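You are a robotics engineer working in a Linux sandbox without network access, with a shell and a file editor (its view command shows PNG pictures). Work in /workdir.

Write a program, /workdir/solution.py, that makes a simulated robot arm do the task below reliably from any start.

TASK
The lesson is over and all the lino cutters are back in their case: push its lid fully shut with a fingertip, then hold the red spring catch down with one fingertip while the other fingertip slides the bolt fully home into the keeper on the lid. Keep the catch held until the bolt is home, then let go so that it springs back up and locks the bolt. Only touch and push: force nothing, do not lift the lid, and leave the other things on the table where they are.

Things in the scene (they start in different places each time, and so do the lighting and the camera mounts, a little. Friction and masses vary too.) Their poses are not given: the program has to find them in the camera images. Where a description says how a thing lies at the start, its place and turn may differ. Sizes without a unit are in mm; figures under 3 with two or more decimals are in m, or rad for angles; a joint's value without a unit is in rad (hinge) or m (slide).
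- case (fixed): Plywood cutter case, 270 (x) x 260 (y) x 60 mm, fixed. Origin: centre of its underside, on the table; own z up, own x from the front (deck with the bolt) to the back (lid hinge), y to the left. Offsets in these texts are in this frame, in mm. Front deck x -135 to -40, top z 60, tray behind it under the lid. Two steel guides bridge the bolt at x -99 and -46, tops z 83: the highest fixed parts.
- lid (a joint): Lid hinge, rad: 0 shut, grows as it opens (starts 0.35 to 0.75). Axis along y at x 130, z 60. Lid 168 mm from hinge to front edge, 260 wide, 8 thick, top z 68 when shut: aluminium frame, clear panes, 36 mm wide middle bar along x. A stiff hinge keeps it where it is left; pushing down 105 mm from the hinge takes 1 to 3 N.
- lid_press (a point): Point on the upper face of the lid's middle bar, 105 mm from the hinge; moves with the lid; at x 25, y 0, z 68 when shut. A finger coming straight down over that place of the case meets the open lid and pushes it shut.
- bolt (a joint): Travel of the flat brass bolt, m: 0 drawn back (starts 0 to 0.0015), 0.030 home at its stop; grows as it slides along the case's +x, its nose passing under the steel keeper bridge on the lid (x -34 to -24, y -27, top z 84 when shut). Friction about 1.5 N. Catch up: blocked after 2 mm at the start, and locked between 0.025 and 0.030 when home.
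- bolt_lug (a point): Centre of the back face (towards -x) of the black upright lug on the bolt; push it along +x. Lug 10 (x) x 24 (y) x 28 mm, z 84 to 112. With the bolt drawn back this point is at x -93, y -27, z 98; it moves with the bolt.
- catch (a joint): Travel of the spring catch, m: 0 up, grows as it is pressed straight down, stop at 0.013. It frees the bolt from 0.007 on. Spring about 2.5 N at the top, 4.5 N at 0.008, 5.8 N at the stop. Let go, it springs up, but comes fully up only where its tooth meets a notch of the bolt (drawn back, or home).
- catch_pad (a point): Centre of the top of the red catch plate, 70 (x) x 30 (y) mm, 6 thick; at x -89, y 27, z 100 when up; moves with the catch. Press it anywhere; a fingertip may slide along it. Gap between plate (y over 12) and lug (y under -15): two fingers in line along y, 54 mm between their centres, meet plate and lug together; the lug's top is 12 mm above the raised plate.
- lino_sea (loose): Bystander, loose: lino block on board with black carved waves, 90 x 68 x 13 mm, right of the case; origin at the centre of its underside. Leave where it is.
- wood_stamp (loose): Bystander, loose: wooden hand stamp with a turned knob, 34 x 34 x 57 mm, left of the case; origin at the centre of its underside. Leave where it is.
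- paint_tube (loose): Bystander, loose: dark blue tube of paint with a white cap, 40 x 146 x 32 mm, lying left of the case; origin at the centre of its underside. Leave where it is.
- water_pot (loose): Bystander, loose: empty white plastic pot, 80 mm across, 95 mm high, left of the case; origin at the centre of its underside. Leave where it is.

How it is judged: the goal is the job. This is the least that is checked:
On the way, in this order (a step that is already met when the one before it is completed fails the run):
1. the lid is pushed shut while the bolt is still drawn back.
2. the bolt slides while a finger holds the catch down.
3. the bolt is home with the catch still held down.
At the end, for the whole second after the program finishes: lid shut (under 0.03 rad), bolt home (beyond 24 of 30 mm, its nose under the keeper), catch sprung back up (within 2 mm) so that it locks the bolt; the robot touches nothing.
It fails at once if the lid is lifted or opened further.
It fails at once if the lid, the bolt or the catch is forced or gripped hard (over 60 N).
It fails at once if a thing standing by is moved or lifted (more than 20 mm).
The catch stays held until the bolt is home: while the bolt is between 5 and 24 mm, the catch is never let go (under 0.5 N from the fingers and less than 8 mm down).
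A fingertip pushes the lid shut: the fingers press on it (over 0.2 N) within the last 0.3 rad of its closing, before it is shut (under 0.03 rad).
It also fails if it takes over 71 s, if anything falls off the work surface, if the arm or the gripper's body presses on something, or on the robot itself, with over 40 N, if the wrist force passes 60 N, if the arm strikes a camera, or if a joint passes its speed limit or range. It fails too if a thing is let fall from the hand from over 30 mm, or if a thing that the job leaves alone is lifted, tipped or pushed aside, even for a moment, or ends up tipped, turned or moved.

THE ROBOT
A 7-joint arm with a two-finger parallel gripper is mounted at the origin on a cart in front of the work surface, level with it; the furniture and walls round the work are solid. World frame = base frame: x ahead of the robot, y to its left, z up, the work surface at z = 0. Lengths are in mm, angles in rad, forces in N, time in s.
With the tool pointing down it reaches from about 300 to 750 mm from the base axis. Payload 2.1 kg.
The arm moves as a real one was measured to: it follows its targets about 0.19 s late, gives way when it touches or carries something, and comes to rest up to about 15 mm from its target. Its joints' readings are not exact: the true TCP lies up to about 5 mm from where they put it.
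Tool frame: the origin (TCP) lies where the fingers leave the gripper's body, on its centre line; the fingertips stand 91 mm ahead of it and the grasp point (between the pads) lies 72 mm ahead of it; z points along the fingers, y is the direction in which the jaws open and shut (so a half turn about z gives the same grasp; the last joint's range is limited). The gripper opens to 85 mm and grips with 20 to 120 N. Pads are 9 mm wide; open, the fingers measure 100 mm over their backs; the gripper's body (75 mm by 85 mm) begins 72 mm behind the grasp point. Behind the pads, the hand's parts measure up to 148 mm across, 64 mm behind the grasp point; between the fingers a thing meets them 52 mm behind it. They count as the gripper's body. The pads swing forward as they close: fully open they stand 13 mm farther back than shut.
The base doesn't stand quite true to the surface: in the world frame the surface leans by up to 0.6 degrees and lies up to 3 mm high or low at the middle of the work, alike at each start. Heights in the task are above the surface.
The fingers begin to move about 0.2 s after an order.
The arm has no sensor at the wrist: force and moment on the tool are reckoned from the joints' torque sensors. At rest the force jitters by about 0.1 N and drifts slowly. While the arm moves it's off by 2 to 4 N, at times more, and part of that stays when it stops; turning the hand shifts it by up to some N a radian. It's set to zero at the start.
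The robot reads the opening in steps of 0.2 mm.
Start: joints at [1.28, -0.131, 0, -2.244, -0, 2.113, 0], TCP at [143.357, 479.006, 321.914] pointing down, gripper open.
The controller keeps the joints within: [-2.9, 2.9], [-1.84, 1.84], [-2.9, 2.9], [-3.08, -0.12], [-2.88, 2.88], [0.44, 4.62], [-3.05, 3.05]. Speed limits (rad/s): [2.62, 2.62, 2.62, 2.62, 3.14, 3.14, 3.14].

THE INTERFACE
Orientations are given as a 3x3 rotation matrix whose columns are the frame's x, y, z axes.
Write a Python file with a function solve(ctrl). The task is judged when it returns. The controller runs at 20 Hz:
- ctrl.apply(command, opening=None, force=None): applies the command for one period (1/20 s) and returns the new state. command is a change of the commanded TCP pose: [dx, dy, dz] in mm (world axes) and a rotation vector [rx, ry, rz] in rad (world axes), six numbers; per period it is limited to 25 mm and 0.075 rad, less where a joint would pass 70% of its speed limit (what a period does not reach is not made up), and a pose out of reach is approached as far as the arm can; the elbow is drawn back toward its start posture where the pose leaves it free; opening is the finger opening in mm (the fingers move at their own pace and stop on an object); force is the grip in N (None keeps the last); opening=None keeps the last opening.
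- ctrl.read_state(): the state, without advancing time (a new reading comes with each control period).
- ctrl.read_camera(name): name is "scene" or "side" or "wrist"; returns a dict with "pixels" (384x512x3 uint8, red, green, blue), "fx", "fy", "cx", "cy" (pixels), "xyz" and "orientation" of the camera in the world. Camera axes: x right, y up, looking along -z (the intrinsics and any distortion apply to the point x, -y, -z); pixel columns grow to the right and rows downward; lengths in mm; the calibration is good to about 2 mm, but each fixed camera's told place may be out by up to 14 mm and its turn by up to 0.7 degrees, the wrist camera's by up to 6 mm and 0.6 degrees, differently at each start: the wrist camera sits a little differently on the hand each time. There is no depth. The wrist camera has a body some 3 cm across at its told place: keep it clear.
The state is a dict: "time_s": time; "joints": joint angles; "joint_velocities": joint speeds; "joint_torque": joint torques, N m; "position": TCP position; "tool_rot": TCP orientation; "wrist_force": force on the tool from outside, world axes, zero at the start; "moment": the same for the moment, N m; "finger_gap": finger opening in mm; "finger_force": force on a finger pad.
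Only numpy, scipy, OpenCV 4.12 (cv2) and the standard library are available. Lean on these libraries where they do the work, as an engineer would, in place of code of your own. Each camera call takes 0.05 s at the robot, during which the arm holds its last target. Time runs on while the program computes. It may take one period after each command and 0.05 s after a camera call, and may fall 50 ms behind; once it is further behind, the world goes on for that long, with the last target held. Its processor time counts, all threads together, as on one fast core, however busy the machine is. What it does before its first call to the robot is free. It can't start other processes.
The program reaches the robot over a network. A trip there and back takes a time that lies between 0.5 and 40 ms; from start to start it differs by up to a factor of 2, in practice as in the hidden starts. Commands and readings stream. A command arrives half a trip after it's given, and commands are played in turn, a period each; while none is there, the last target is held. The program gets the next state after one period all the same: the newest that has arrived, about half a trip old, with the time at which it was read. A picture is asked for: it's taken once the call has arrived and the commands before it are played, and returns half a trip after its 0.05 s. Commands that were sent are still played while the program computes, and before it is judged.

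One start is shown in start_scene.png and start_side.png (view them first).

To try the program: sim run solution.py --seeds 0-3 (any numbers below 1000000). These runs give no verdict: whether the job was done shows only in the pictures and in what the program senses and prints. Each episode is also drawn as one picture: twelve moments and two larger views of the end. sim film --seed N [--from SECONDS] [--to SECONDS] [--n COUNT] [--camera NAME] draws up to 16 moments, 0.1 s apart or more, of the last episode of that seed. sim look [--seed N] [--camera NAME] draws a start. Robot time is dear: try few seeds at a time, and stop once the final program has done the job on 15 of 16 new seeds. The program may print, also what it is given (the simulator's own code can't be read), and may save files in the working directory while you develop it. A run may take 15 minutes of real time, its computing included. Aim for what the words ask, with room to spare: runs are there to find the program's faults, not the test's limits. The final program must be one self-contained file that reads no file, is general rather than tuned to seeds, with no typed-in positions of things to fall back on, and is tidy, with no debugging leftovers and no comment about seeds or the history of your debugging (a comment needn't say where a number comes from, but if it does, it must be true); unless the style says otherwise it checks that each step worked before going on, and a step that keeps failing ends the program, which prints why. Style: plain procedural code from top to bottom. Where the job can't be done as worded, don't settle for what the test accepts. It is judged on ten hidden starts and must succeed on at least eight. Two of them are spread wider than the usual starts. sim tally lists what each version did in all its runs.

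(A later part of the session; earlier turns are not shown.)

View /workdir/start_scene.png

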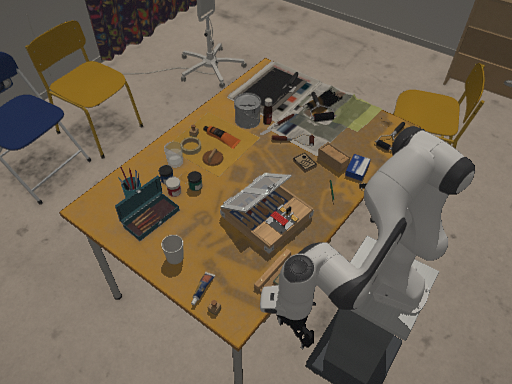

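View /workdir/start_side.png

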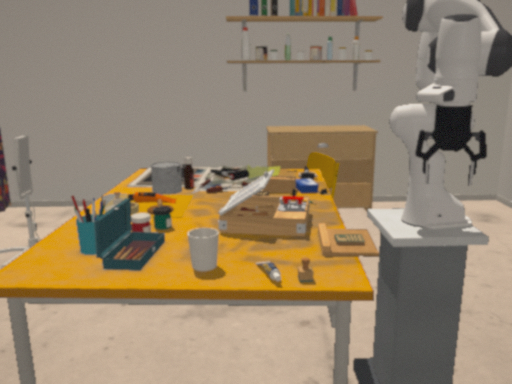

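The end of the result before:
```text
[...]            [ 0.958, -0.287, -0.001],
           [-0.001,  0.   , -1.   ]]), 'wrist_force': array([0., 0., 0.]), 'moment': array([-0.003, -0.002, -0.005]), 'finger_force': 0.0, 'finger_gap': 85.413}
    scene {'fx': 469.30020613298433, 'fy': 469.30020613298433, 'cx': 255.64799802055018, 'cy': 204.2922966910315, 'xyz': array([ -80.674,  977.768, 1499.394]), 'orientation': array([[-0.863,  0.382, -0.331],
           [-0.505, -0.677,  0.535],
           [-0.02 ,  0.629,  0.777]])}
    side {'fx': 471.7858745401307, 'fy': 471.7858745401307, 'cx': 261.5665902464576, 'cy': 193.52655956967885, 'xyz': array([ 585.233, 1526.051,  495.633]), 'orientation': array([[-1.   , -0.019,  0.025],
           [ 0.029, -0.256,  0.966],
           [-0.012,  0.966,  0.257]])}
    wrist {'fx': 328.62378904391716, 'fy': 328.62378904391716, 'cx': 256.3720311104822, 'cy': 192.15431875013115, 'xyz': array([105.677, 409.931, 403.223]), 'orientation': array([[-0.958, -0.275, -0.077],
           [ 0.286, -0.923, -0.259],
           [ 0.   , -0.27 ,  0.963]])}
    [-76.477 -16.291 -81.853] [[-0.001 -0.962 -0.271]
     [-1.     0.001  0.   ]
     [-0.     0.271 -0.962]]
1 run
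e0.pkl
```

```bash
cd /workdir; cat > e1.py <<'E'
import numpy as np, cv2, pickle, time
from scipy.spatial.transform import Rotation as Rot
def down(y): return Rot.from_euler('z',y).as_matrix()@np.diag([1.,-1,-1])
def solve(ctrl):
    np.set_printoptions(precision=2,suppress=True)
    s=ctrl.read_state()
    P=np.array(s["position"]);R=np.array(s["tool_rot"])
    log=[];pics=[]
    def ap(p,r,op=None):
        nonlocal P,R
        s=ctrl.apply(np.r_[p-P,Rot.from_matrix(r@R.T).as_rotvec()],opening=op);P,R=p,r
        log.append((P.copy(),R.copy(),s));return s
    def mv(p,r,T,op=None):
        p0,r0=P.copy(),R.copy();w=Rot.from_matrix(r@r0.T).as_rotvec();n=int(T*20)
        for i in range(1,n+1):
            u=i/n;u=u*u*(3-2*u)
            ap(p0+u*(np.array(p)-p0),Rot.from_rotvec(u*w).as_matrix()@r0,op)
        for i in range(16): s=ap(P,R)
        print(P,s["position"]-P,Rot.from_matrix(s["tool_rot"]@R.T).as_rotvec()*57.3,s["wrist_force"],s["finger_gap"])
    def pic(n):
        c=ctrl.read_camera(n);pics.append((n,c,ctrl.read_state()));return c
    pic("scene");pic("side");pic("wrist")
    mv([440,40,430],down(0),3.0,46.5)
    c=pic("wrist");pic("scene")
    h=cv2.cvtColor(c["pixels"],cv2.COLOR_RGB2HSV)
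    m=(((h[...,0]<6)|(h[...,0]>172))&(h[...,1]>170)&(h[...,2]>60)).astype(np.uint8)
    cs,_=cv2.findContours(m,cv2.RETR_EXTERNAL,cv2.CHAIN_APPROX_NONE)
    k=max(cs,key=cv2.contourArea)[:,0].astype(float)
    d=np.c_[(k[:,0]-c["cx"])/c["fx"],-(k[:,1]-c["cy"])/c["fy"],-np.ones(len(k))]@np.array(c["orientation"]).T
    W=c["xyz"]+d*((100-c["xyz"][2])/d[:,2])[:,None]
    (x,y),(a,b),t=cv2.minAreaRect(W[:,:2].astype(np.float32))
    if a<b:t+=90
    t=np.radians((t+90)%180-90);print(x,y,a,b,t)
    Rc=Rot.from_euler('z',t).as_matrix();O=np.array([x,y,0])-Rc@[-89,27,0];print("case",O)
    if 58<max(a,b)<82:
      for q,op in (([-110,0,340],46.5),([-110,0,270],46.5),([-115,0,225],46.5),([-110,60,300],0),([-110,-60,300],85),([-60,0,330],0)):
        mv(O+Rc@q,down(t),1.5,op);pic("wrist")
    pickle.dump((log,pics,O,t),open("/workdir/d/e1_%d.pkl"%(time.time()*10%1e7),"wb"))
E
sim run e1.py --seeds 0-1; ls d
```

```text
seed 0: ran (19.55 s)
  peaks (forces smoothed over 0.04 s; joint_speed as a share of its limit): {'wrist_N': 0.6, 'joint_speed': 0.17}
  printed:
    [440.  40. 430.] [-0.96 -0.28 -4.24] [-0.46 -0.97 -0.17] [ 1.59 -3.01 -0.98] 46.434000000000005
    501.6951904296875 -76.37667846679688 30.05338478088379 71.92603302001953 -0.26584233264999874
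    case [ 580.48 -125.81    0.  ]
    [474.34 -96.91 340.  ] [-4.31  0.89 -0.69] [-0.7   0.98 -0.43] [ 2.67 -3.6  -1.77] 46.434000000000005
    [474.34 -96.91 270.  ] [-2.35  0.5   0.86] [-0.7   1.08 -0.39] [ 4.   -2.82 -0.48] 46.434000000000005
    [469.52 -95.6  225.  ] [-2.12  0.58  1.33] [-0.67  1.06 -0.36] [ 2.65 -4.53  0.71] 46.434000000000005
    [490.1  -39.02 300.  ] [ 1.5  -3.98 -6.78] [-0.78 -0.46  0.74] [ 3.17 -2.93 -0.78] 0.0
    [ 458.58 -154.8   300.  ] [ 6.66  0.45 -5.04] [ 0.04 -0.37 -0.73] [ 1.86 -4.14 -0.45] 84.98700000000001
    [ 522.58 -110.05  330.  ] [-3.31 -2.81 -3.25] [-0.77 -0.71  0.69] [ 0.74 -6.37 -2.77] 0.0
seed 1: ran (19.56 s)
  peaks (forces smoothed over 0.04 s; joint_speed as a share of its limit): {'wrist_N': 0.61, 'joint_speed': 0.17}
  printed:
    [440.  40. 430.] [-0.97 -0.28 -4.24] [-0.46 -0.97 -0.17] [-2.68  2.82 -0.71] 46.434000000000005
    487.08807373046875 161.92791748046875 29.79871368408203 69.41434478759766 -0.04439529484578441
    case [574.8 131.    0. ]
    [464.91 135.89 340.  ] [-2.19 -3.39 -1.12] [-1.    0.76  0.81] [-4.46  0.57  1.46] 46.434000000000005
    [464.91 135.89 270.  ] [-1.69 -2.04  0.67] [-0.95  0.74  0.81] [-1.41  0.38  2.47] 46.434000000000005
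    [459.92 136.11 225.  ] [-1.52 -1.97  1.26] [-0.91  0.72  0.9 ] [-1.45  0.64  1.3 ] 46.434000000000005
    [467.57 195.83 300.  ] [ 3.07 -3.04 -6.6 ] [-0.53 -0.78  0.75] [-3.3   1.8   1.97] 0.0
    [462.25  75.95 300.  ] [ 5.34  3.31 -4.47] [ 0.22  0.05 -0.76] [-3.51  0.78 -0.55] 84.98700000000001
    [514.86 133.67 330.  ] [-1.27 -4.72 -3.35] [-0.42 -0.96  0.67] [-2.97  1.73  0.  ] 0.0
seed 0 drawn, picture: /workdir/pics/film_3_0.png
seed 1 drawn, picture: /workdir/pics/film_3_1.png
2 run
e0.pkl
e1_2181130.pkl
e1_2181136.pkl
```

```bash
cd /workdir; cat > show.py <<'E'
import pickle,sys,cv2,numpy as np
log,pics,O,t=pickle.load(open(sys.argv[1],'rb'))
I=[c['pixels'][...,::-1] for n,c,s in pics[3:] if n=='wrist']
while len(I)%3:I.append(I[0]*0)
cv2.imwrite(sys.argv[2],np.vstack([np.hstack(I[i:i+3]) for i in range(0,len(I),3)]))
cv2.imwrite('z_'+sys.argv[2],cv2.resize(I[2],None,fx=3,fy=3,interpolation=cv2.INTER_CUBIC))
E
python3 show.py d/e1_2181130.pkl a.png;python3 show.py d/e1_2181136.pkl b.png
```

View /workdir/a.png

View /workdir/b.png

View /workdir/z_a.png

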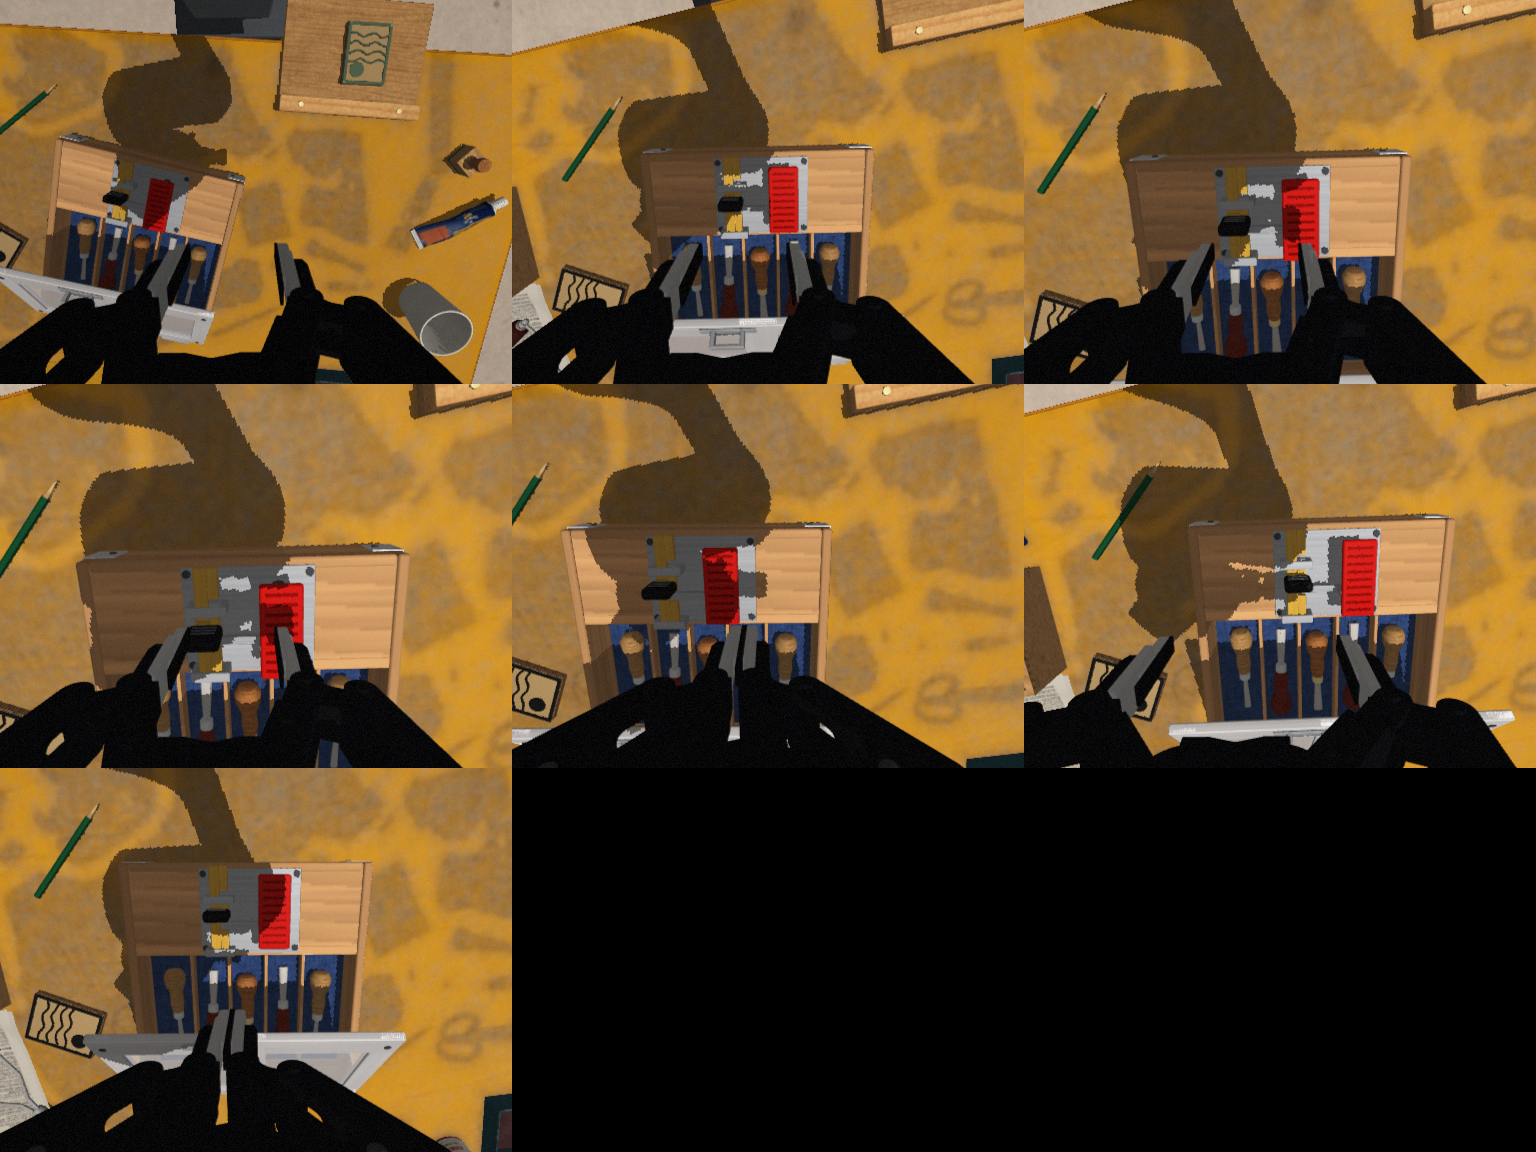

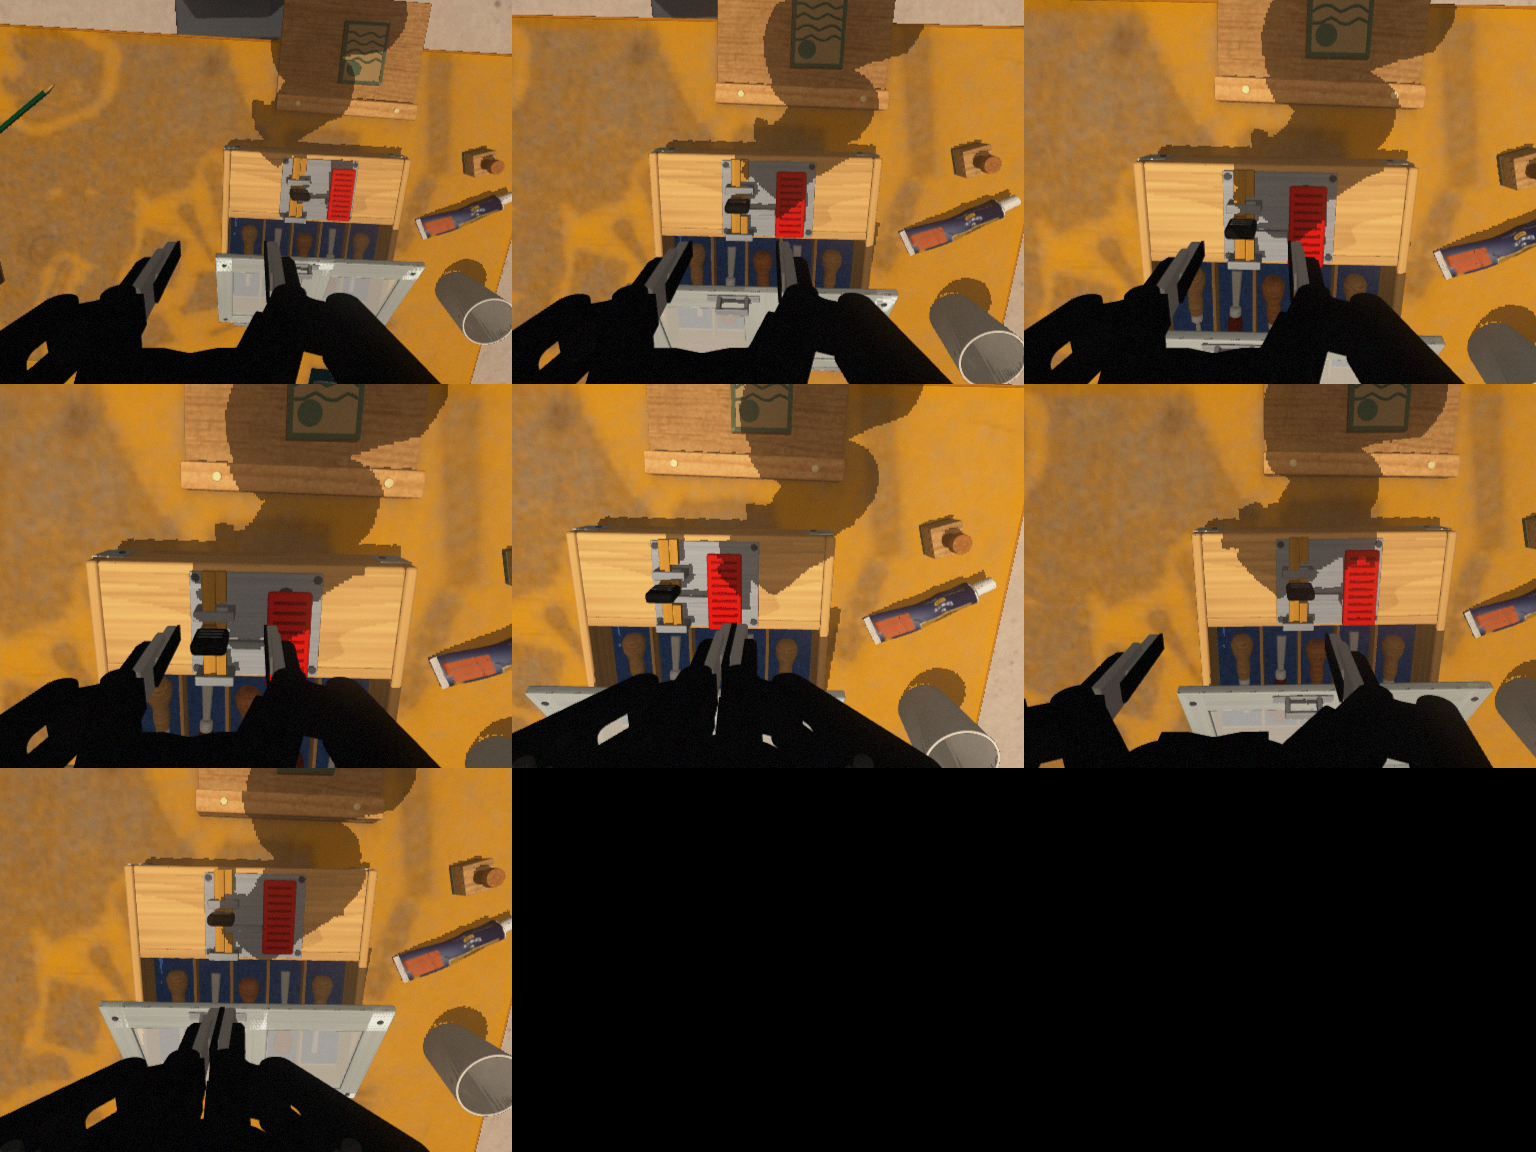

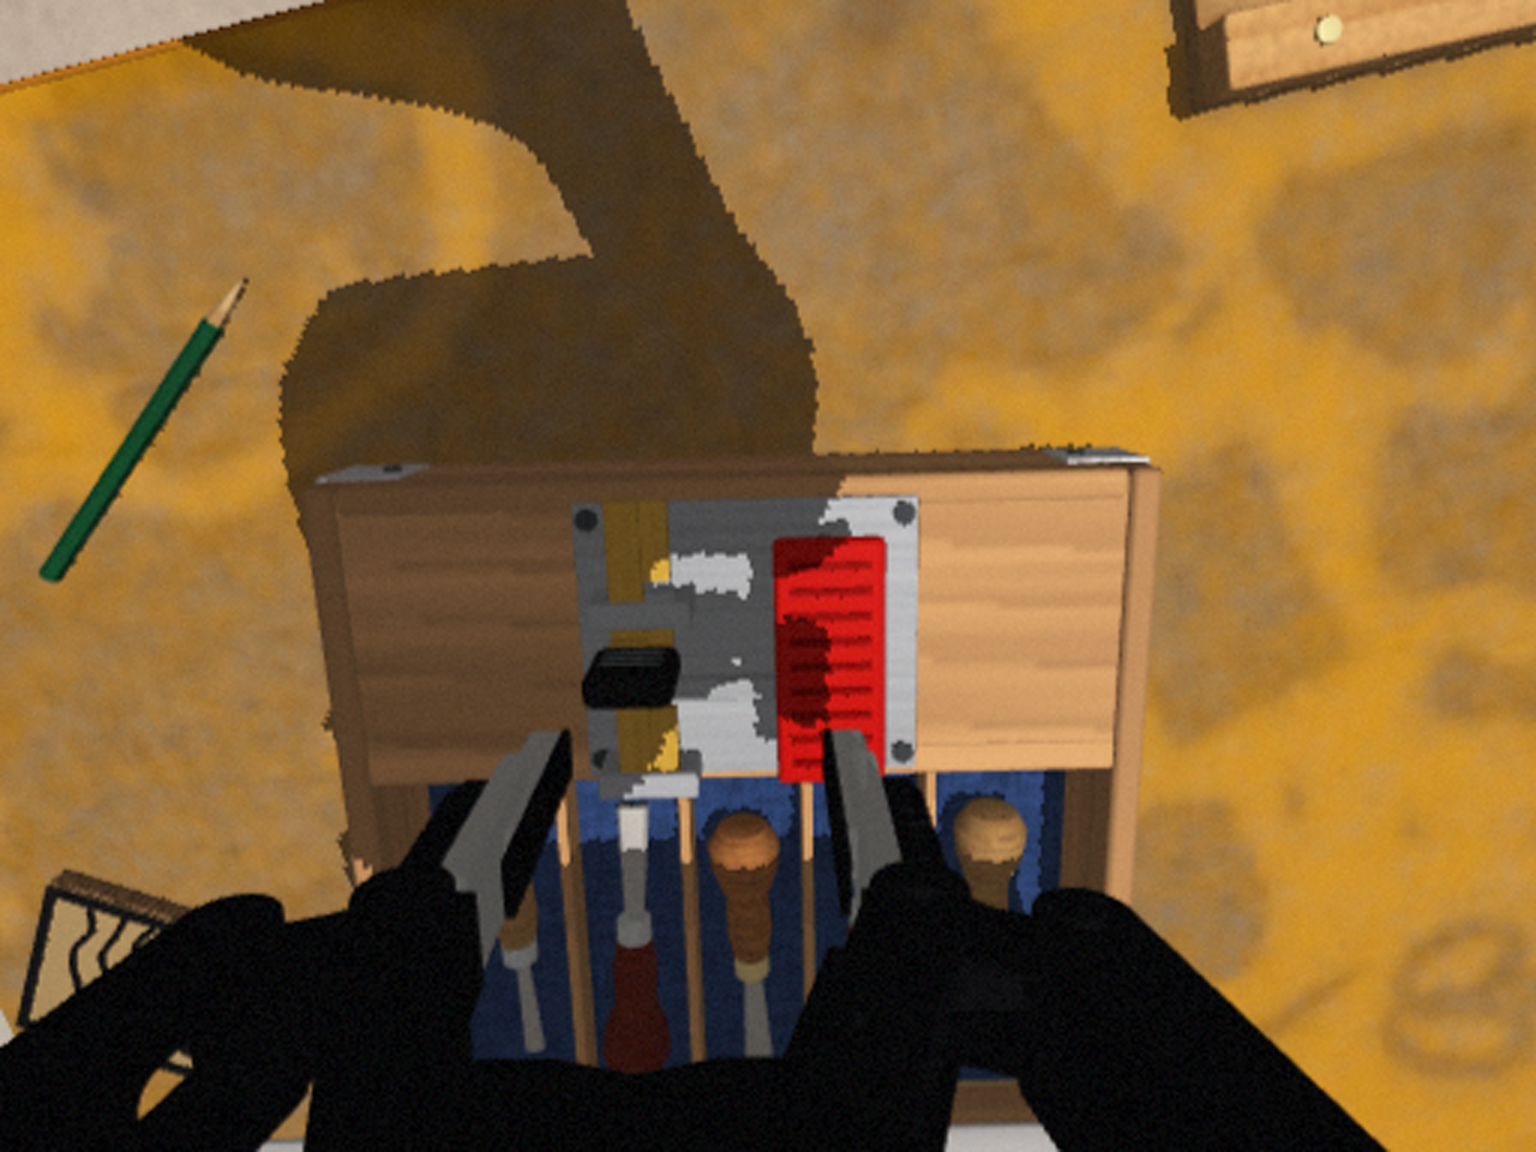

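```bash
cd /workdir; cat > an.py <<'E'
import pickle,glob,cv2,numpy as np
np.set_printoptions(precision=3,suppress=True,linewidth=170)
T=[]
for f in sorted(glob.glob('d/e1_*')):
    log,pics,O,t=pickle.load(open(f,'rb'))
    row=[]
    for n,c,s in pics:
        if n!='wrist':continue
        R=s['tool_rot'];print(c['fx'],c['cx'],c['cy'],R.T@(c['xyz']-s['position']),(R.T@c['orientation'])[:,2],s['finger_gap'])
    W=[c['pixels'][...,::-1] for n,c,s in pics if n=='wrist']
    for i in (0,1,5):
        T.append(cv2.resize(W[i][215:315,110:360],None,fx=4,fy=4,interpolation=cv2.INTER_NEAREST))
    print(W[0][255:262,140:152,1],W[0][255:262,310:325,1])
cv2.imwrite('m.png',cv2.convertScaleAbs(np.hstack([np.vstack(T[:3]),np.vstack(T[3:])]),alpha=1.6))
E
python3 an.py; for s in 2 3 4 5 6 7 8 9 10 11 12 13; do sim look --seed $s --camera wrist; done
```

View /workdir/m.png

```text
328.62378904391716 256.3720311104822 192.15431875013115 [-76.479 -16.295 -81.857] [-0.271  0.    -0.962] 85.413
328.62378904391716 256.3720311104822 192.15431875013115 [-76.479 -16.148 -81.84 ] [-0.271  0.001 -0.962] 46.434000000000005
328.62378904391716 256.3720311104822 192.15431875013115 [-76.467 -16.344 -81.787] [-0.271  0.    -0.963] 46.434000000000005
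328.62378904391716 256.3720311104822 192.15431875013115 [-76.48  -16.296 -81.848] [-0.271  0.    -0.963] 46.434000000000005
328.62378904391716 256.3720311104822 192.15431875013115 [-76.479 -16.288 -81.853] [-0.271  0.    -0.963] 46.434000000000005
328.62378904391716 256.3720311104822 192.15431875013115 [-76.466 -16.223 -81.853] [-0.271  0.    -0.963] 0.0
328.62378904391716 256.3720311104822 192.15431875013115 [-76.476 -16.349 -81.851] [-0.271  0.    -0.963] 84.98700000000001
328.62378904391716 256.3720311104822 192.15431875013115 [-76.479 -16.293 -81.85 ] [-0.271  0.    -0.963] 0.0
[[42 39 40 20  3  0  0  7 30 97 98 96]
 [41 41 35  8  3  2  9  1 28 97 98 93]
 [40 31  9  1  0  9  3  1 30 99 99 93]
 [34 24  0  0  2  0  1  0 17 79 93 96]
 [19  5  9  0  0  4  0  1  2 28 94 96]
 [ 9  8  0  3  3  1  4  7  4 25 96 96]
 [ 2  1  2  4  5  0  2  2  6 27 95 98]] [[101 101  97   0   0   0   1  19  42  38  42  42  45  39  38]
 [103 104  95   5   0   1   4  13  39  43  37  39  39  43  41]
 [100 105  96   4   0   1   1  11  20  43  43  36  44  46  41]
 [105 101  94   0   5   3   3   1  16  40  40  42  37  47  40]
 [102  97  91   4   0   0   0   0  16  38  41  44  41  43  40]
 [100  99  92   4   4   1   5   5   4  18  40  39  37  42  41]
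 [ 96 104  93   9   0   5   4   0   1   8  35  38  43  36  39]]
328.62378904391716 256.3720311104822 192.15431875013115 [-76.475 -16.296 -81.849] [-0.271  0.    -0.963] 85.413
328.62378904391716 256.3720311104822 192.15431875013115 [-76.478 -16.147 -81.833] [-0.271  0.001 -0.962] 46.434000000000005
328.62378904391716 256.3720311104822 192.15431875013115 [-76.441 -16.203 -81.846] [-0.271  0.    -0.962] 46.434000000000005
328.62378904391716 256.3720311104822 192.15431875013115 [-76.479 -16.299 -81.85 ] [-0.271  0.    -0.963] 46.434000000000005
328.62378904391716 256.3720311104822 192.15431875013115 [-76.478 -16.297 -81.848] [-0.271  0.    -0.963] 46.434000000000005
328.62378904391716 256.3720311104822 192.15431875013115 [-76.436 -16.216 -81.852] [-0.271  0.    -0.962] 0.0
328.62378904391716 256.3720311104822 192.15431875013115 [-76.504 -16.419 -81.847] [-0.271  0.    -0.963] 84.98700000000001
328.62378904391716 256.3720311104822 192.15431875013115 [-76.478 -16.299 -81.849] [-0.271  0.    -0.963] 0.0
[[114 108 113 108 113 113 114 116 113 111 107 111]
 [114 112 113 113 114 110 116 113 112 110 109 109]
 [112 113 112 112 109 111 109 110 110 112 109 112]
 [112 115 110 116 110 111 111 110 112 107 111 110]
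 [107 112 114 116 110 113 113 115 112 110 106 109]
 [107 116 116 109 109 111 110 111 109 111 111 114]
 [109 112 113 109 109 106 103 106 106 106 114 110]] [[ 50  48  49  55  52  52  52  61 114 113 111 108 107 113 110]
 [ 50  47  46  52  51  44  49  52  93 112 104 111 107 114 110]
 [ 46  45  45  47  50  48  50  46  47  94  97  95 108 111 106]
 [ 49  46  49  46  46  49  47  49  50  49  50  58  92 112 108]
 [ 49  44  46  49  46  47  51  49  51  50  52  52  57  98 109]
 [ 49  45  44  48  44  47  49  50  53  50  49  51  46  58 113]
 [ 48  50  46  46  47  48  48  47  49  48  46  50  46  54  97]]
picture: /workdir/pics/look_6.png
picture: /workdir/pics/look_7.png
picture: /workdir/pics/look_8.png
picture: /workdir/pics/look_9.png
picture: /workdir/pics/look_10.png
picture: /workdir/pics/look_11.png
picture: /workdir/pics/look_12.png
picture: /workdir/pics/look_13.png
picture: /workdir/pics/look_14.png
picture: /workdir/pics/look_15.png
picture: /workdir/pics/look_16.png
picture: /workdir/pics/look_17.png
```

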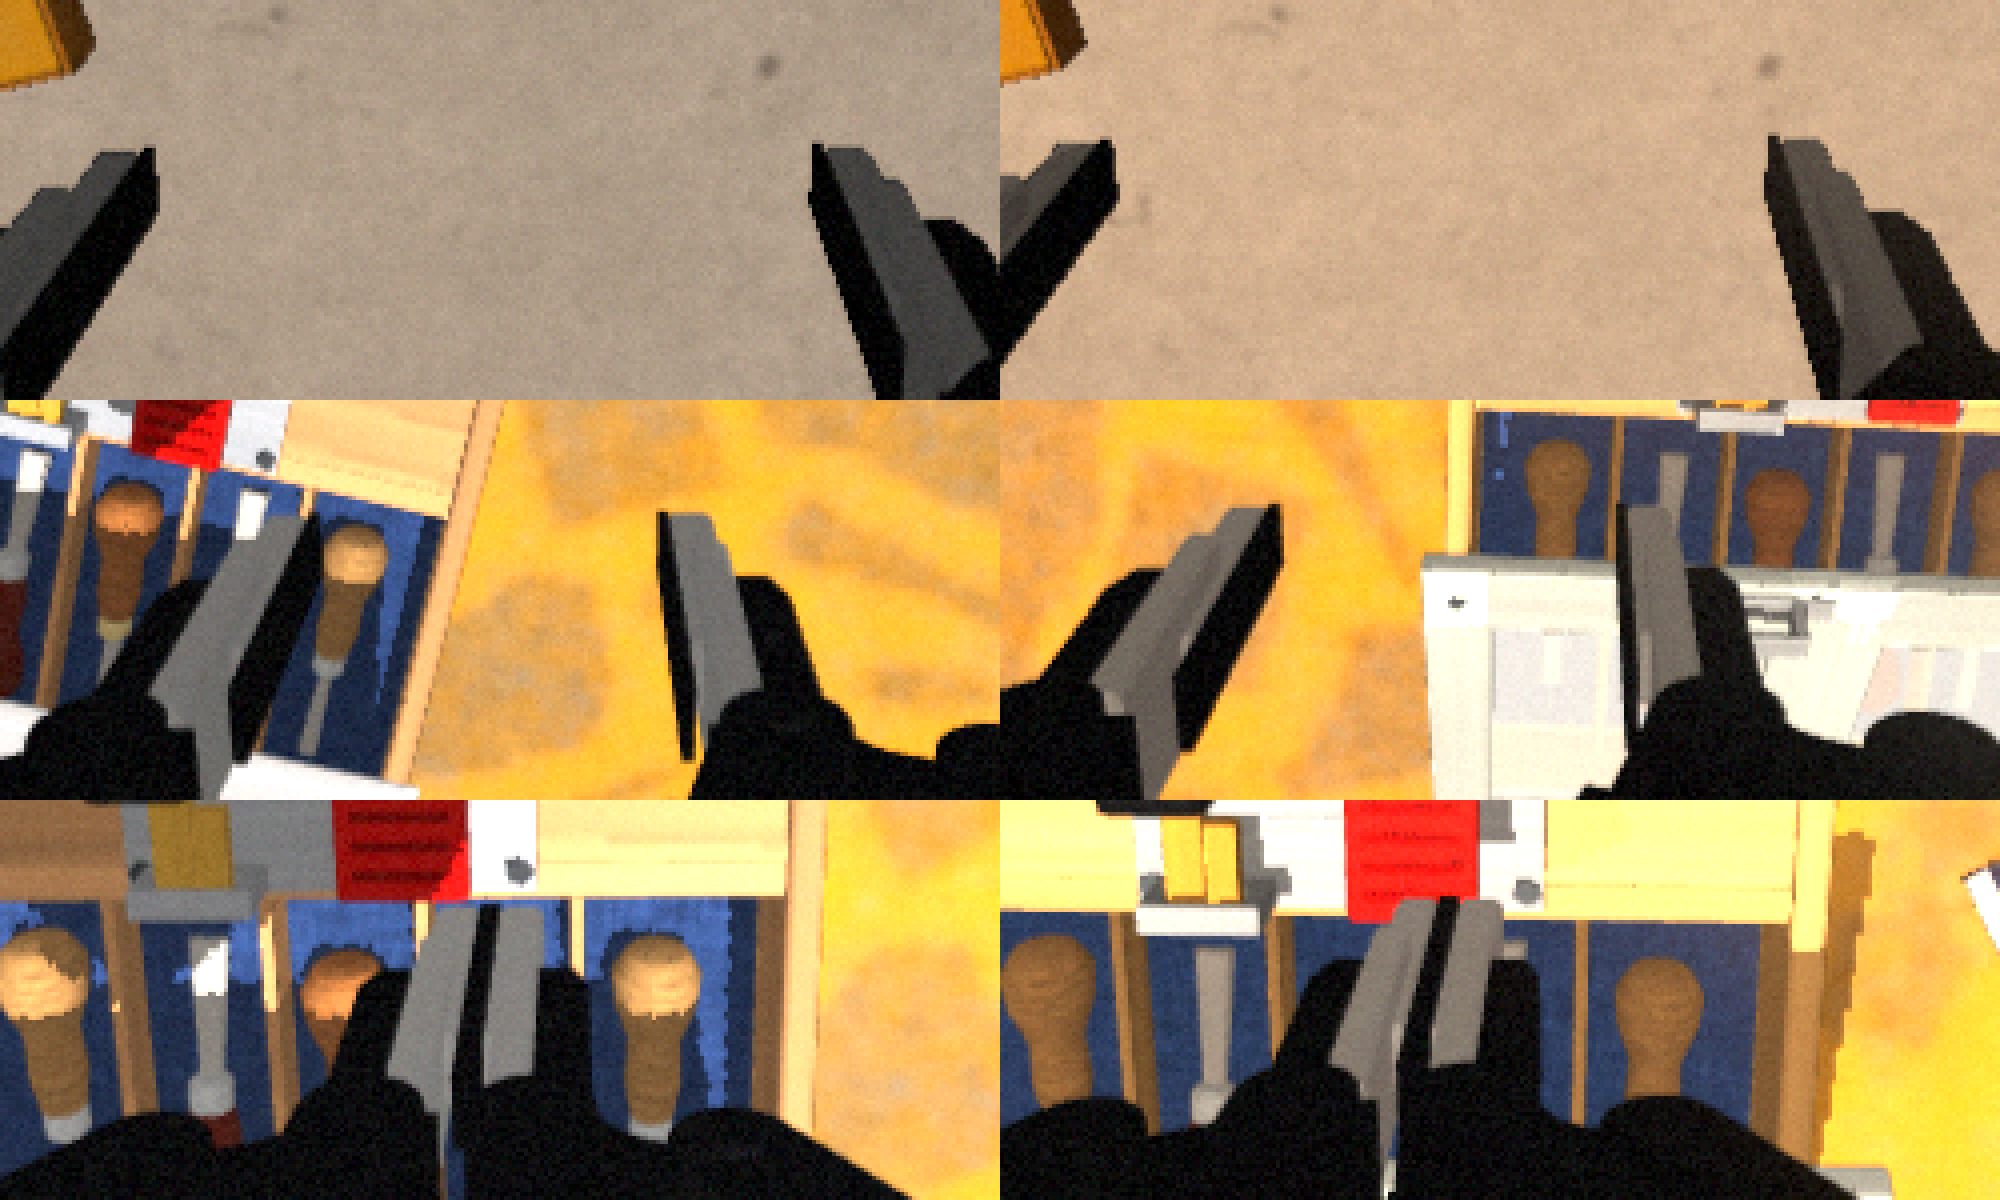

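```bash
cd /workdir; cat > an2.py <<'E'
import pickle,glob,cv2,numpy as np
np.set_printoptions(precision=2,suppress=True,linewidth=170)
log,pics,O,t=pickle.load(open('d/e1_2181130.pkl','rb'))
n,c,s=pics[2];R=s['tool_rot'];p=R.T@(c['xyz']-s['position']);C=R.T@c['orientation']
def proj(X):
    q=(np.array(X)-p)@C;return np.array([c['cx']+c['fx']*q[0]/-q[2],c['cy']-c['fy']*q[1]/-q[2]])
for z in (78,91):print(z,proj([-4.5,42.7,z]),proj([-4.5,-42.7,z]))
A=[]
for i in range(5,18):
    I=cv2.imread(f'pics/look_{i}.png');g=cv2.medianBlur(I.max(2),3)
    o=[]
    for x0,x1,sg in((120,175,1),(285,340,-1)):
        w=g[225:280,x0:x1];m=w<0.2*np.percentile(w,80)
        v,u=np.nonzero(m);k=v<=v.min()+3
        o+=[x0+(u[k].max()+.5 if sg>0 else u[k].min()-.5),225+v.min()-.5]
    A.append(o);print(o,np.median(g[200:240,180:280]))
A=np.array(A);print(A.mean(0),A.std(0))
u=A.mean(0);r=[]
for a,b in(u[:2],u[2:]):
    d=C@[(a-c['cx'])/c['fx'],-(b-c['cy'])/c['fy'],-1];r.append(d)
k=85.4/abs(r[0][1]-r[1][1]);print(p+k*r[0],p+k*r[1])
E
python3 an2.py
```

```text
78 [144.43 241.19] [306.3 241.3]
91 [151.97 231.66] [302.94 231.76]
[np.float64(147.5), np.float64(251.5), np.float64(312.5), np.float64(251.5)] 109.0
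[np.float64(148.5), np.float64(250.5), np.float64(310.5), np.float64(251.5)] 122.0
[np.float64(143.5), np.float64(245.5), np.float64(309.5), np.float64(245.5)] 131.0
[np.float64(147.5), np.float64(239.5), np.float64(307.5), np.float64(238.5)] 127.0
[np.float64(148.5), np.float64(234.5), np.float64(311.5), np.float64(235.5)] 142.0
[np.float64(145.5), np.float64(248.5), np.float64(313.5), np.float64(247.5)] 110.0
[np.float64(141.5), np.float64(246.5), np.float64(306.5), np.float64(246.5)] 115.0
[np.float64(141.5), np.float64(247.5), np.float64(305.5), np.float64(248.5)] 128.0
[np.float64(148.5), np.float64(248.5), np.float64(320.5), np.float64(270.5)] 120.0
[np.float64(140.5), np.float64(248.5), np.float64(300.5), np.float64(248.5)] 119.0
[np.float64(151.5), np.float64(250.5), np.float64(311.5), np.float64(251.5)] 134.0
[np.float64(141.5), np.float64(243.5), np.float64(309.5), np.float64(244.5)] 137.0
[np.float64(149.5), np.float64(245.5), np.float64(315.5), np.float64(246.5)] 131.0
[145.81 246.19 310.35 248.19] [3.54 4.58 4.74 7.91]
[-3.17 41.03 74.7 ] [ -2.24 -44.37  74.42]
```

```bash
cd /workdir; python3 -c "
import cv2,numpy as np
I=[cv2.resize(cv2.imread(f'pics/look_{i}.png')[215:315,110:360],None,fx=2,fy=2) for i in range(6,18)]
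cv2.imwrite('m.png',np.vstack([np.hstack(I[i:i+3]) for i in range(0,12,3)]))
print(cv2.imread('pics/look_13.png')[245:262,305:325].max(2))"
```

View /workdir/m.png

```text
[[116 117 118 119 116 123 123 120 117 108  30  28  45 122  98 100 101 101
   98 101]
 [117 118 118 120 124 122 123 125 118 112  30  29  43  95  39  44  37  40
   42  43]
 [118 123 120 119 115 122 124 122 121 115  27  29  34  35  45  49  51  43
   49  48]
 [114 117 120 122 121 120 124 124 123 115  32  29  28  31  43  45  49  51
   48  47]
 [122 118 120 118 122 123 121 128 124 116  29  25  27  26  38  44  47  45
   45  45]
 [117 122 121 121 124 119 125 122 121 113  26  27  26  34  33  41  48  45
   44  48]
 [123 123 123 126 120 117 125 120 119  89  31  29  28  30  31  44  47  48
   48  45]
 [125 121 124 124 119 122 120 123 115  25  29  30  21  30  25  34  45  46
   48  47]
 [117 119 120 122 116 120 123 122 115  32  29  27  32  33  26  30  40  46
   46  46]
 [118 121 122 122 123 121 125 126 115  23  24  32  29  29  27  28  34  45
   43  43]
 [119 120 118 122 118 118 124 124 116  25  29  27  25  27  27  27  31  48
   47  45]
 [119 119 118 118 120 124 121 125 114  28  22  27  30  32  27  28  31  39
   47  49]
 [119 123 121 123 123 124 122 121 113  29  28  30  28  21  26  32  23  29
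   45  45]
 [122 120 122 121 121 124 120 122 116  29  24  29  23  32  26  23  30  30
   43  44]
 [122 119 121 122 123 118 120 120 112  24  28  29  25  23  27  28  26  28
   36  46]
 [126 120 124 126 119 118 118 118 113  26  22  30  27  31  21  29  24  25
   28  41]
 [123 118 121 123 121 119 116 121 112  67  26  30  29  26  28  27  25  22
   29  38]]
```

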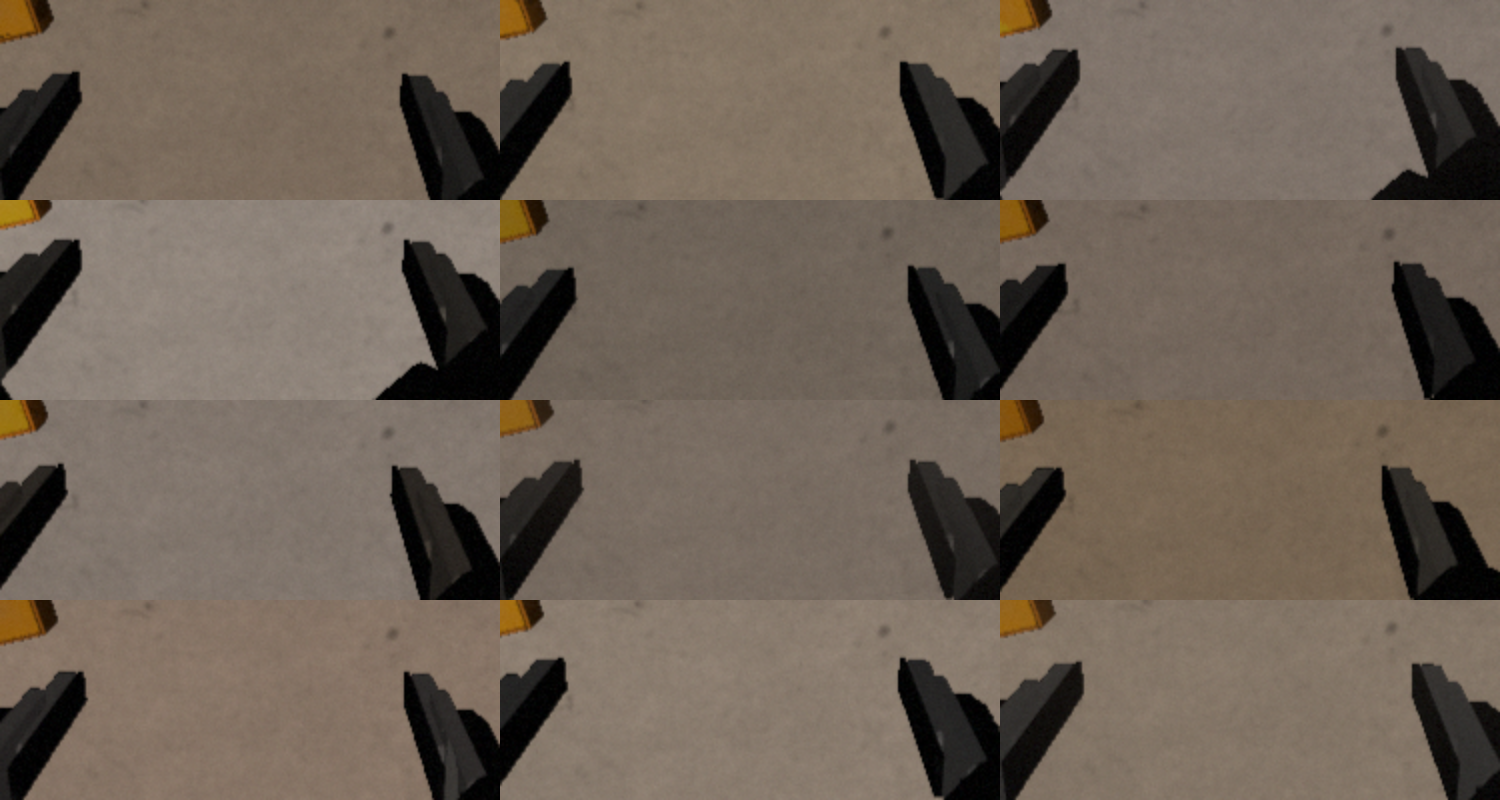

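```bash
cd /workdir; cat > an3.py <<'E'
import pickle,glob,cv2,numpy as np,time
from scipy.spatial.transform import Rotation as Rot
from scipy.spatial import ConvexHull
from scipy.optimize import least_squares
import itertools
np.set_printoptions(precision=2,suppress=True,linewidth=170)
BOX=np.array(list(itertools.product((-124,-54),(12,42),(94,100))),float)
def red(px):
    f=px.astype(np.float32);return ((f[...,0]>2.2*f[...,1:].max(2))&(f[...,0]>45)).astype(np.uint8)
for f in sorted(glob.glob('d/e1_*')):
    log,pics,O,t=pickle.load(open(f,'rb'))
    W=[(c,s) for n,c,s in pics if n=='wrist']
    c,s=W[0];R=s['tool_rot'];p0=R.T@(c['xyz']-s['position']);C0=R.T@c['orientation']
    g=cv2.medianBlur(c['pixels'].max(2),3);o=[]
    for x0,x1,sg in((120,175,1),(285,340,-1)):
        w=g[228:280,x0:x1];m=w<0.55*np.percentile(w,80)
        v,u=np.nonzero(m);k=v<=v.min()+3
        o+=[[x0+(u[k].max()+.5 if sg>0 else u[k].min()-.5),228+v.min()-.5]]
    def pr(q):return np.c_[c['cx']+c['fx']*q[:,0]/-q[:,2],c['cy']-c['fy']*q[:,1]/-q[:,2]]
    V=[]
    for i in (1,2,6,7)if '136' in f else (1,2,5,6,7):
        cc=W[i][0];cs,_=cv2.findContours(red(cc['pixels']),cv2.RETR_EXTERNAL,cv2.CHAIN_APPROX_NONE)
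        V.append((cc,max(cs,key=cv2.contourArea)[:,0].astype(float)))
    for wt in (1,0):
      def res(x):
        dR=Rot.from_rotvec(x[7:10]).as_matrix();X=BOX@Rot.from_euler('z',x[3]).as_matrix().T+x[:3];r=[]
        for cc,k in V:
            q=((X-cc['xyz'])@cc['orientation']-x[4:7])@dR
            e=ConvexHull(pr(q)).equations;r.append(((k@e[:,:2].T+e[:,2]).max(1)+x[10])*.3)
        q=((np.array([[-4.5,42.7,78],[-4.5,-42.7,78]])-p0)@C0-x[4:7])@dR
        r+=[wt*(pr(q)-o).ravel(),x[4:7]/3,x[7:10]/.006]
        res.tip=pr(q)-o
        return np.concatenate(r)
      t0=time.time();S=least_squares(res,np.r_[O,t,np.zeros(6),.5],x_scale=[1,1,1,.01,1,1,1,.003,.003,.003,1],loss='soft_l1');x=S.x;r=res(x)
      print(x[:3],x[3]*57.3,x[4:7],x[7:10]*57.3,x[10],r[:-10].std()/.3,res.tip.ravel(),time.time()-t0)
    if '136' in f:
      for P,R,s in log[76:170:2]:print(P,s['position']-P,s['wrist_force'],s['time_s'])
E
python3 an3.py; for s in $(seq 4 23); do sim look --seed $s; done >/dev/null; python3 -c "
import cv2,numpy as np
I=[cv2.imread(f'pics/look_{i}.png')[110:330,140:400] for i in range(18,38)]
cv2.imwrite('m.png',np.vstack([np.hstack(I[i:i+5]) for i in range(0,20,5)]))"
```

View /workdir/m.png

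```text
[ 577.4  -120.78  -17.46] -15.470575528769338 [ -2.36   0.33 -16.32] [ 0.57 -1.08 -1.51] 0.8588557333135589 0.5261710944071818 [ 0.51 26.48 -0.91 -1.73] 0.08899235725402832
[ 575.02 -116.05   -1.28] -15.360939258572015 [-0.2   1.05  0.17] [ 0.24 -1.37 -1.48] 0.8507730579291446 0.47098071795959734 [  5.93  20.48 -12.51  -7.23] 0.03981661796569824
[576.75 141.74  -8.77] -3.227178640209793 [ 0.5  -1.46 -9.54] [ 0.53 -1.32 -0.74] 0.9226901378159361 0.4325024141205476 [ 0.26 18.78 -0.3  -4.93] 0.04878687858581543
[573.2  142.26  -0.83] -3.482192643411977 [ 0.78 -0.36 -0.85] [ 0.58 -1.39 -1.01] 0.9132591108622591 0.40553421101897885 [ 5.63 19.18 -3.59 -5.2 ] 0.0349729061126709
[440.08  40.31 429.71] [-1.13 -0.54 -3.94] [-2.84  2.95 -1.05] 4.1333
[440.7   42.68 427.48] [-1.75 -2.89 -1.81] [-2.87  2.81 -1.06] 4.2333
[441.85  47.1  423.33] [-2.94 -6.62  2.01] [-3.4   2.78 -0.83] 4.3333
[443.44  53.23 417.59] [ -4.56 -10.59   6.57] [-3.79  1.91 -1.4 ] 4.4333
[445.38  60.71 410.56] [ -6.46 -14.07  10.98] [-3.48  0.98 -1.42] 4.5333
[447.59  69.22 402.57] [ -8.25 -16.84  14.78] [-3.66  0.5   0.01] 4.6333
[449.98  78.41 393.95] [ -8.5  -18.59  17.75] [-3.25  1.44 -0.13] 4.7333
[452.46  87.94 385.  ] [ -8.22 -19.34  19.06] [-2.23  1.53  1.83] 4.8333
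[454.93  97.48 376.05] [ -7.95 -19.42  18.99] [-2.98  0.23  0.86] 4.9333
[457.32 106.67 367.43] [ -7.69 -19.1   18.11] [-2.03  0.23  1.55] 5.0333
[459.53 115.18 359.44] [ -7.35 -18.42  16.75] [-1.6   1.53  1.89] 5.1333
[461.47 122.66 352.41] [ -6.85 -17.28  14.97] [-1.79  3.37  1.76] 5.2333
[463.07 128.78 346.67] [ -6.16 -15.56  12.68] [-2.5   2.73  1.41] 5.3333
[464.21 133.2  342.52] [ -5.25 -13.15   9.79] [-2.93  0.54  1.58] 5.4333
[464.83 135.57 340.29] [-4.11 -9.99  6.21] [-2.19  1.55  1.28] 5.5333
[464.91 135.89 340.  ] [-2.97 -6.4   2.12] [-3.71  0.98  1.22] 5.6333
[464.91 135.89 340.  ] [-2.35 -4.36 -0.44] [-3.77  1.29  1.42] 5.7333
[464.91 135.89 340.  ] [-2.18 -3.84 -1.17] [-3.58  0.53  1.39] 5.8333
[464.91 135.89 340.  ] [-2.12 -3.78 -1.14] [-3.86  0.53  1.6 ] 5.9333
[464.91 135.89 340.  ] [-2.1  -3.74 -1.13] [-3.96  0.44  1.61] 6.0333
[464.91 135.89 340.  ] [-2.1  -3.71 -1.12] [-3.92  0.56  1.53] 6.1333
[464.91 135.89 340.  ] [-2.12 -3.63 -1.12] [-4.08  0.6   1.53] 6.2333
[464.91 135.89 340.  ] [-2.16 -3.48 -1.12] [-4.4   0.75  1.46] 6.3333
[464.91 135.89 339.77] [-2.25 -3.17 -0.89] [-4.18  0.58  1.4 ] 6.5
[464.91 135.89 338.04] [-2.28 -3.04  0.84] [-3.97  0.73  1.33] 6.6
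[464.91 135.89 334.81] [-2.22 -2.9   4.11] [-4.17  0.73  1.53] 6.7
[464.91 135.89 330.35] [-2.06 -2.69  8.16] [-3.64  0.86  1.65] 6.8
[464.91 135.89 324.88] [-2.01 -2.5  11.49] [-3.34  1.39  1.3 ] 6.9
[464.91 135.89 318.67] [-2.03 -2.34 13.58] [-1.61  1.56  2.22] 7.0
[464.91 135.89 311.96] [-2.03 -2.24 14.61] [-2.5   0.54  1.38] 7.1
[464.91 135.89 305.  ] [-1.97 -2.19 14.94] [-2.99  0.2   1.01] 7.2
[464.91 135.89 298.04] [-1.9  -2.16 14.84] [-3.46  0.41  0.69] 7.3
[464.91 135.89 291.33] [-1.84 -2.13 14.38] [-2.99  0.12  1.41] 7.4
[464.91 135.89 285.12] [-1.81 -2.12 13.54] [-4.32  1.25  1.18] 7.5
[464.91 135.89 279.65] [-1.83 -2.1  12.28] [-3.61  1.32  0.91] 7.6
[464.91 135.89 275.19] [-1.85 -2.1  10.56] [-2.21  1.02  1.01] 7.7
[464.91 135.89 271.96] [-1.87 -2.1   8.35] [-1.69  0.96  1.97] 7.8
[464.91 135.89 270.23] [-1.88 -2.1   5.64] [-1.7   0.66  1.35] 7.9
[464.91 135.89 270.  ] [-1.88 -2.1   2.69] [-0.95 -0.07  1.83] 8.0
[464.91 135.89 270.  ] [-1.86 -2.1   0.98] [-1.31  0.17  2.15] 8.1
[464.91 135.89 270.  ] [-1.79 -2.09  0.62] [-1.15  0.44  2.35] 8.2
[464.91 135.89 270.  ] [-1.72 -2.07  0.65] [-1.3   0.38  2.48] 8.3
[464.91 135.89 270.  ] [-1.69 -2.06  0.67] [-1.33  0.36  2.46] 8.4
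[464.91 135.89 270.  ] [-1.69 -2.06  0.67] [-1.32  0.37  2.47] 8.5
[464.91 135.89 270.  ] [-1.69 -2.05  0.66] [-1.4   0.38  2.43] 8.6
[464.91 135.89 270.  ] [-1.68 -2.05  0.67] [-1.42  0.36  2.47] 8.7
[464.89 135.89 269.85] [-1.67 -2.05  0.82] [-1.47  0.39  2.53] 8.8667
```

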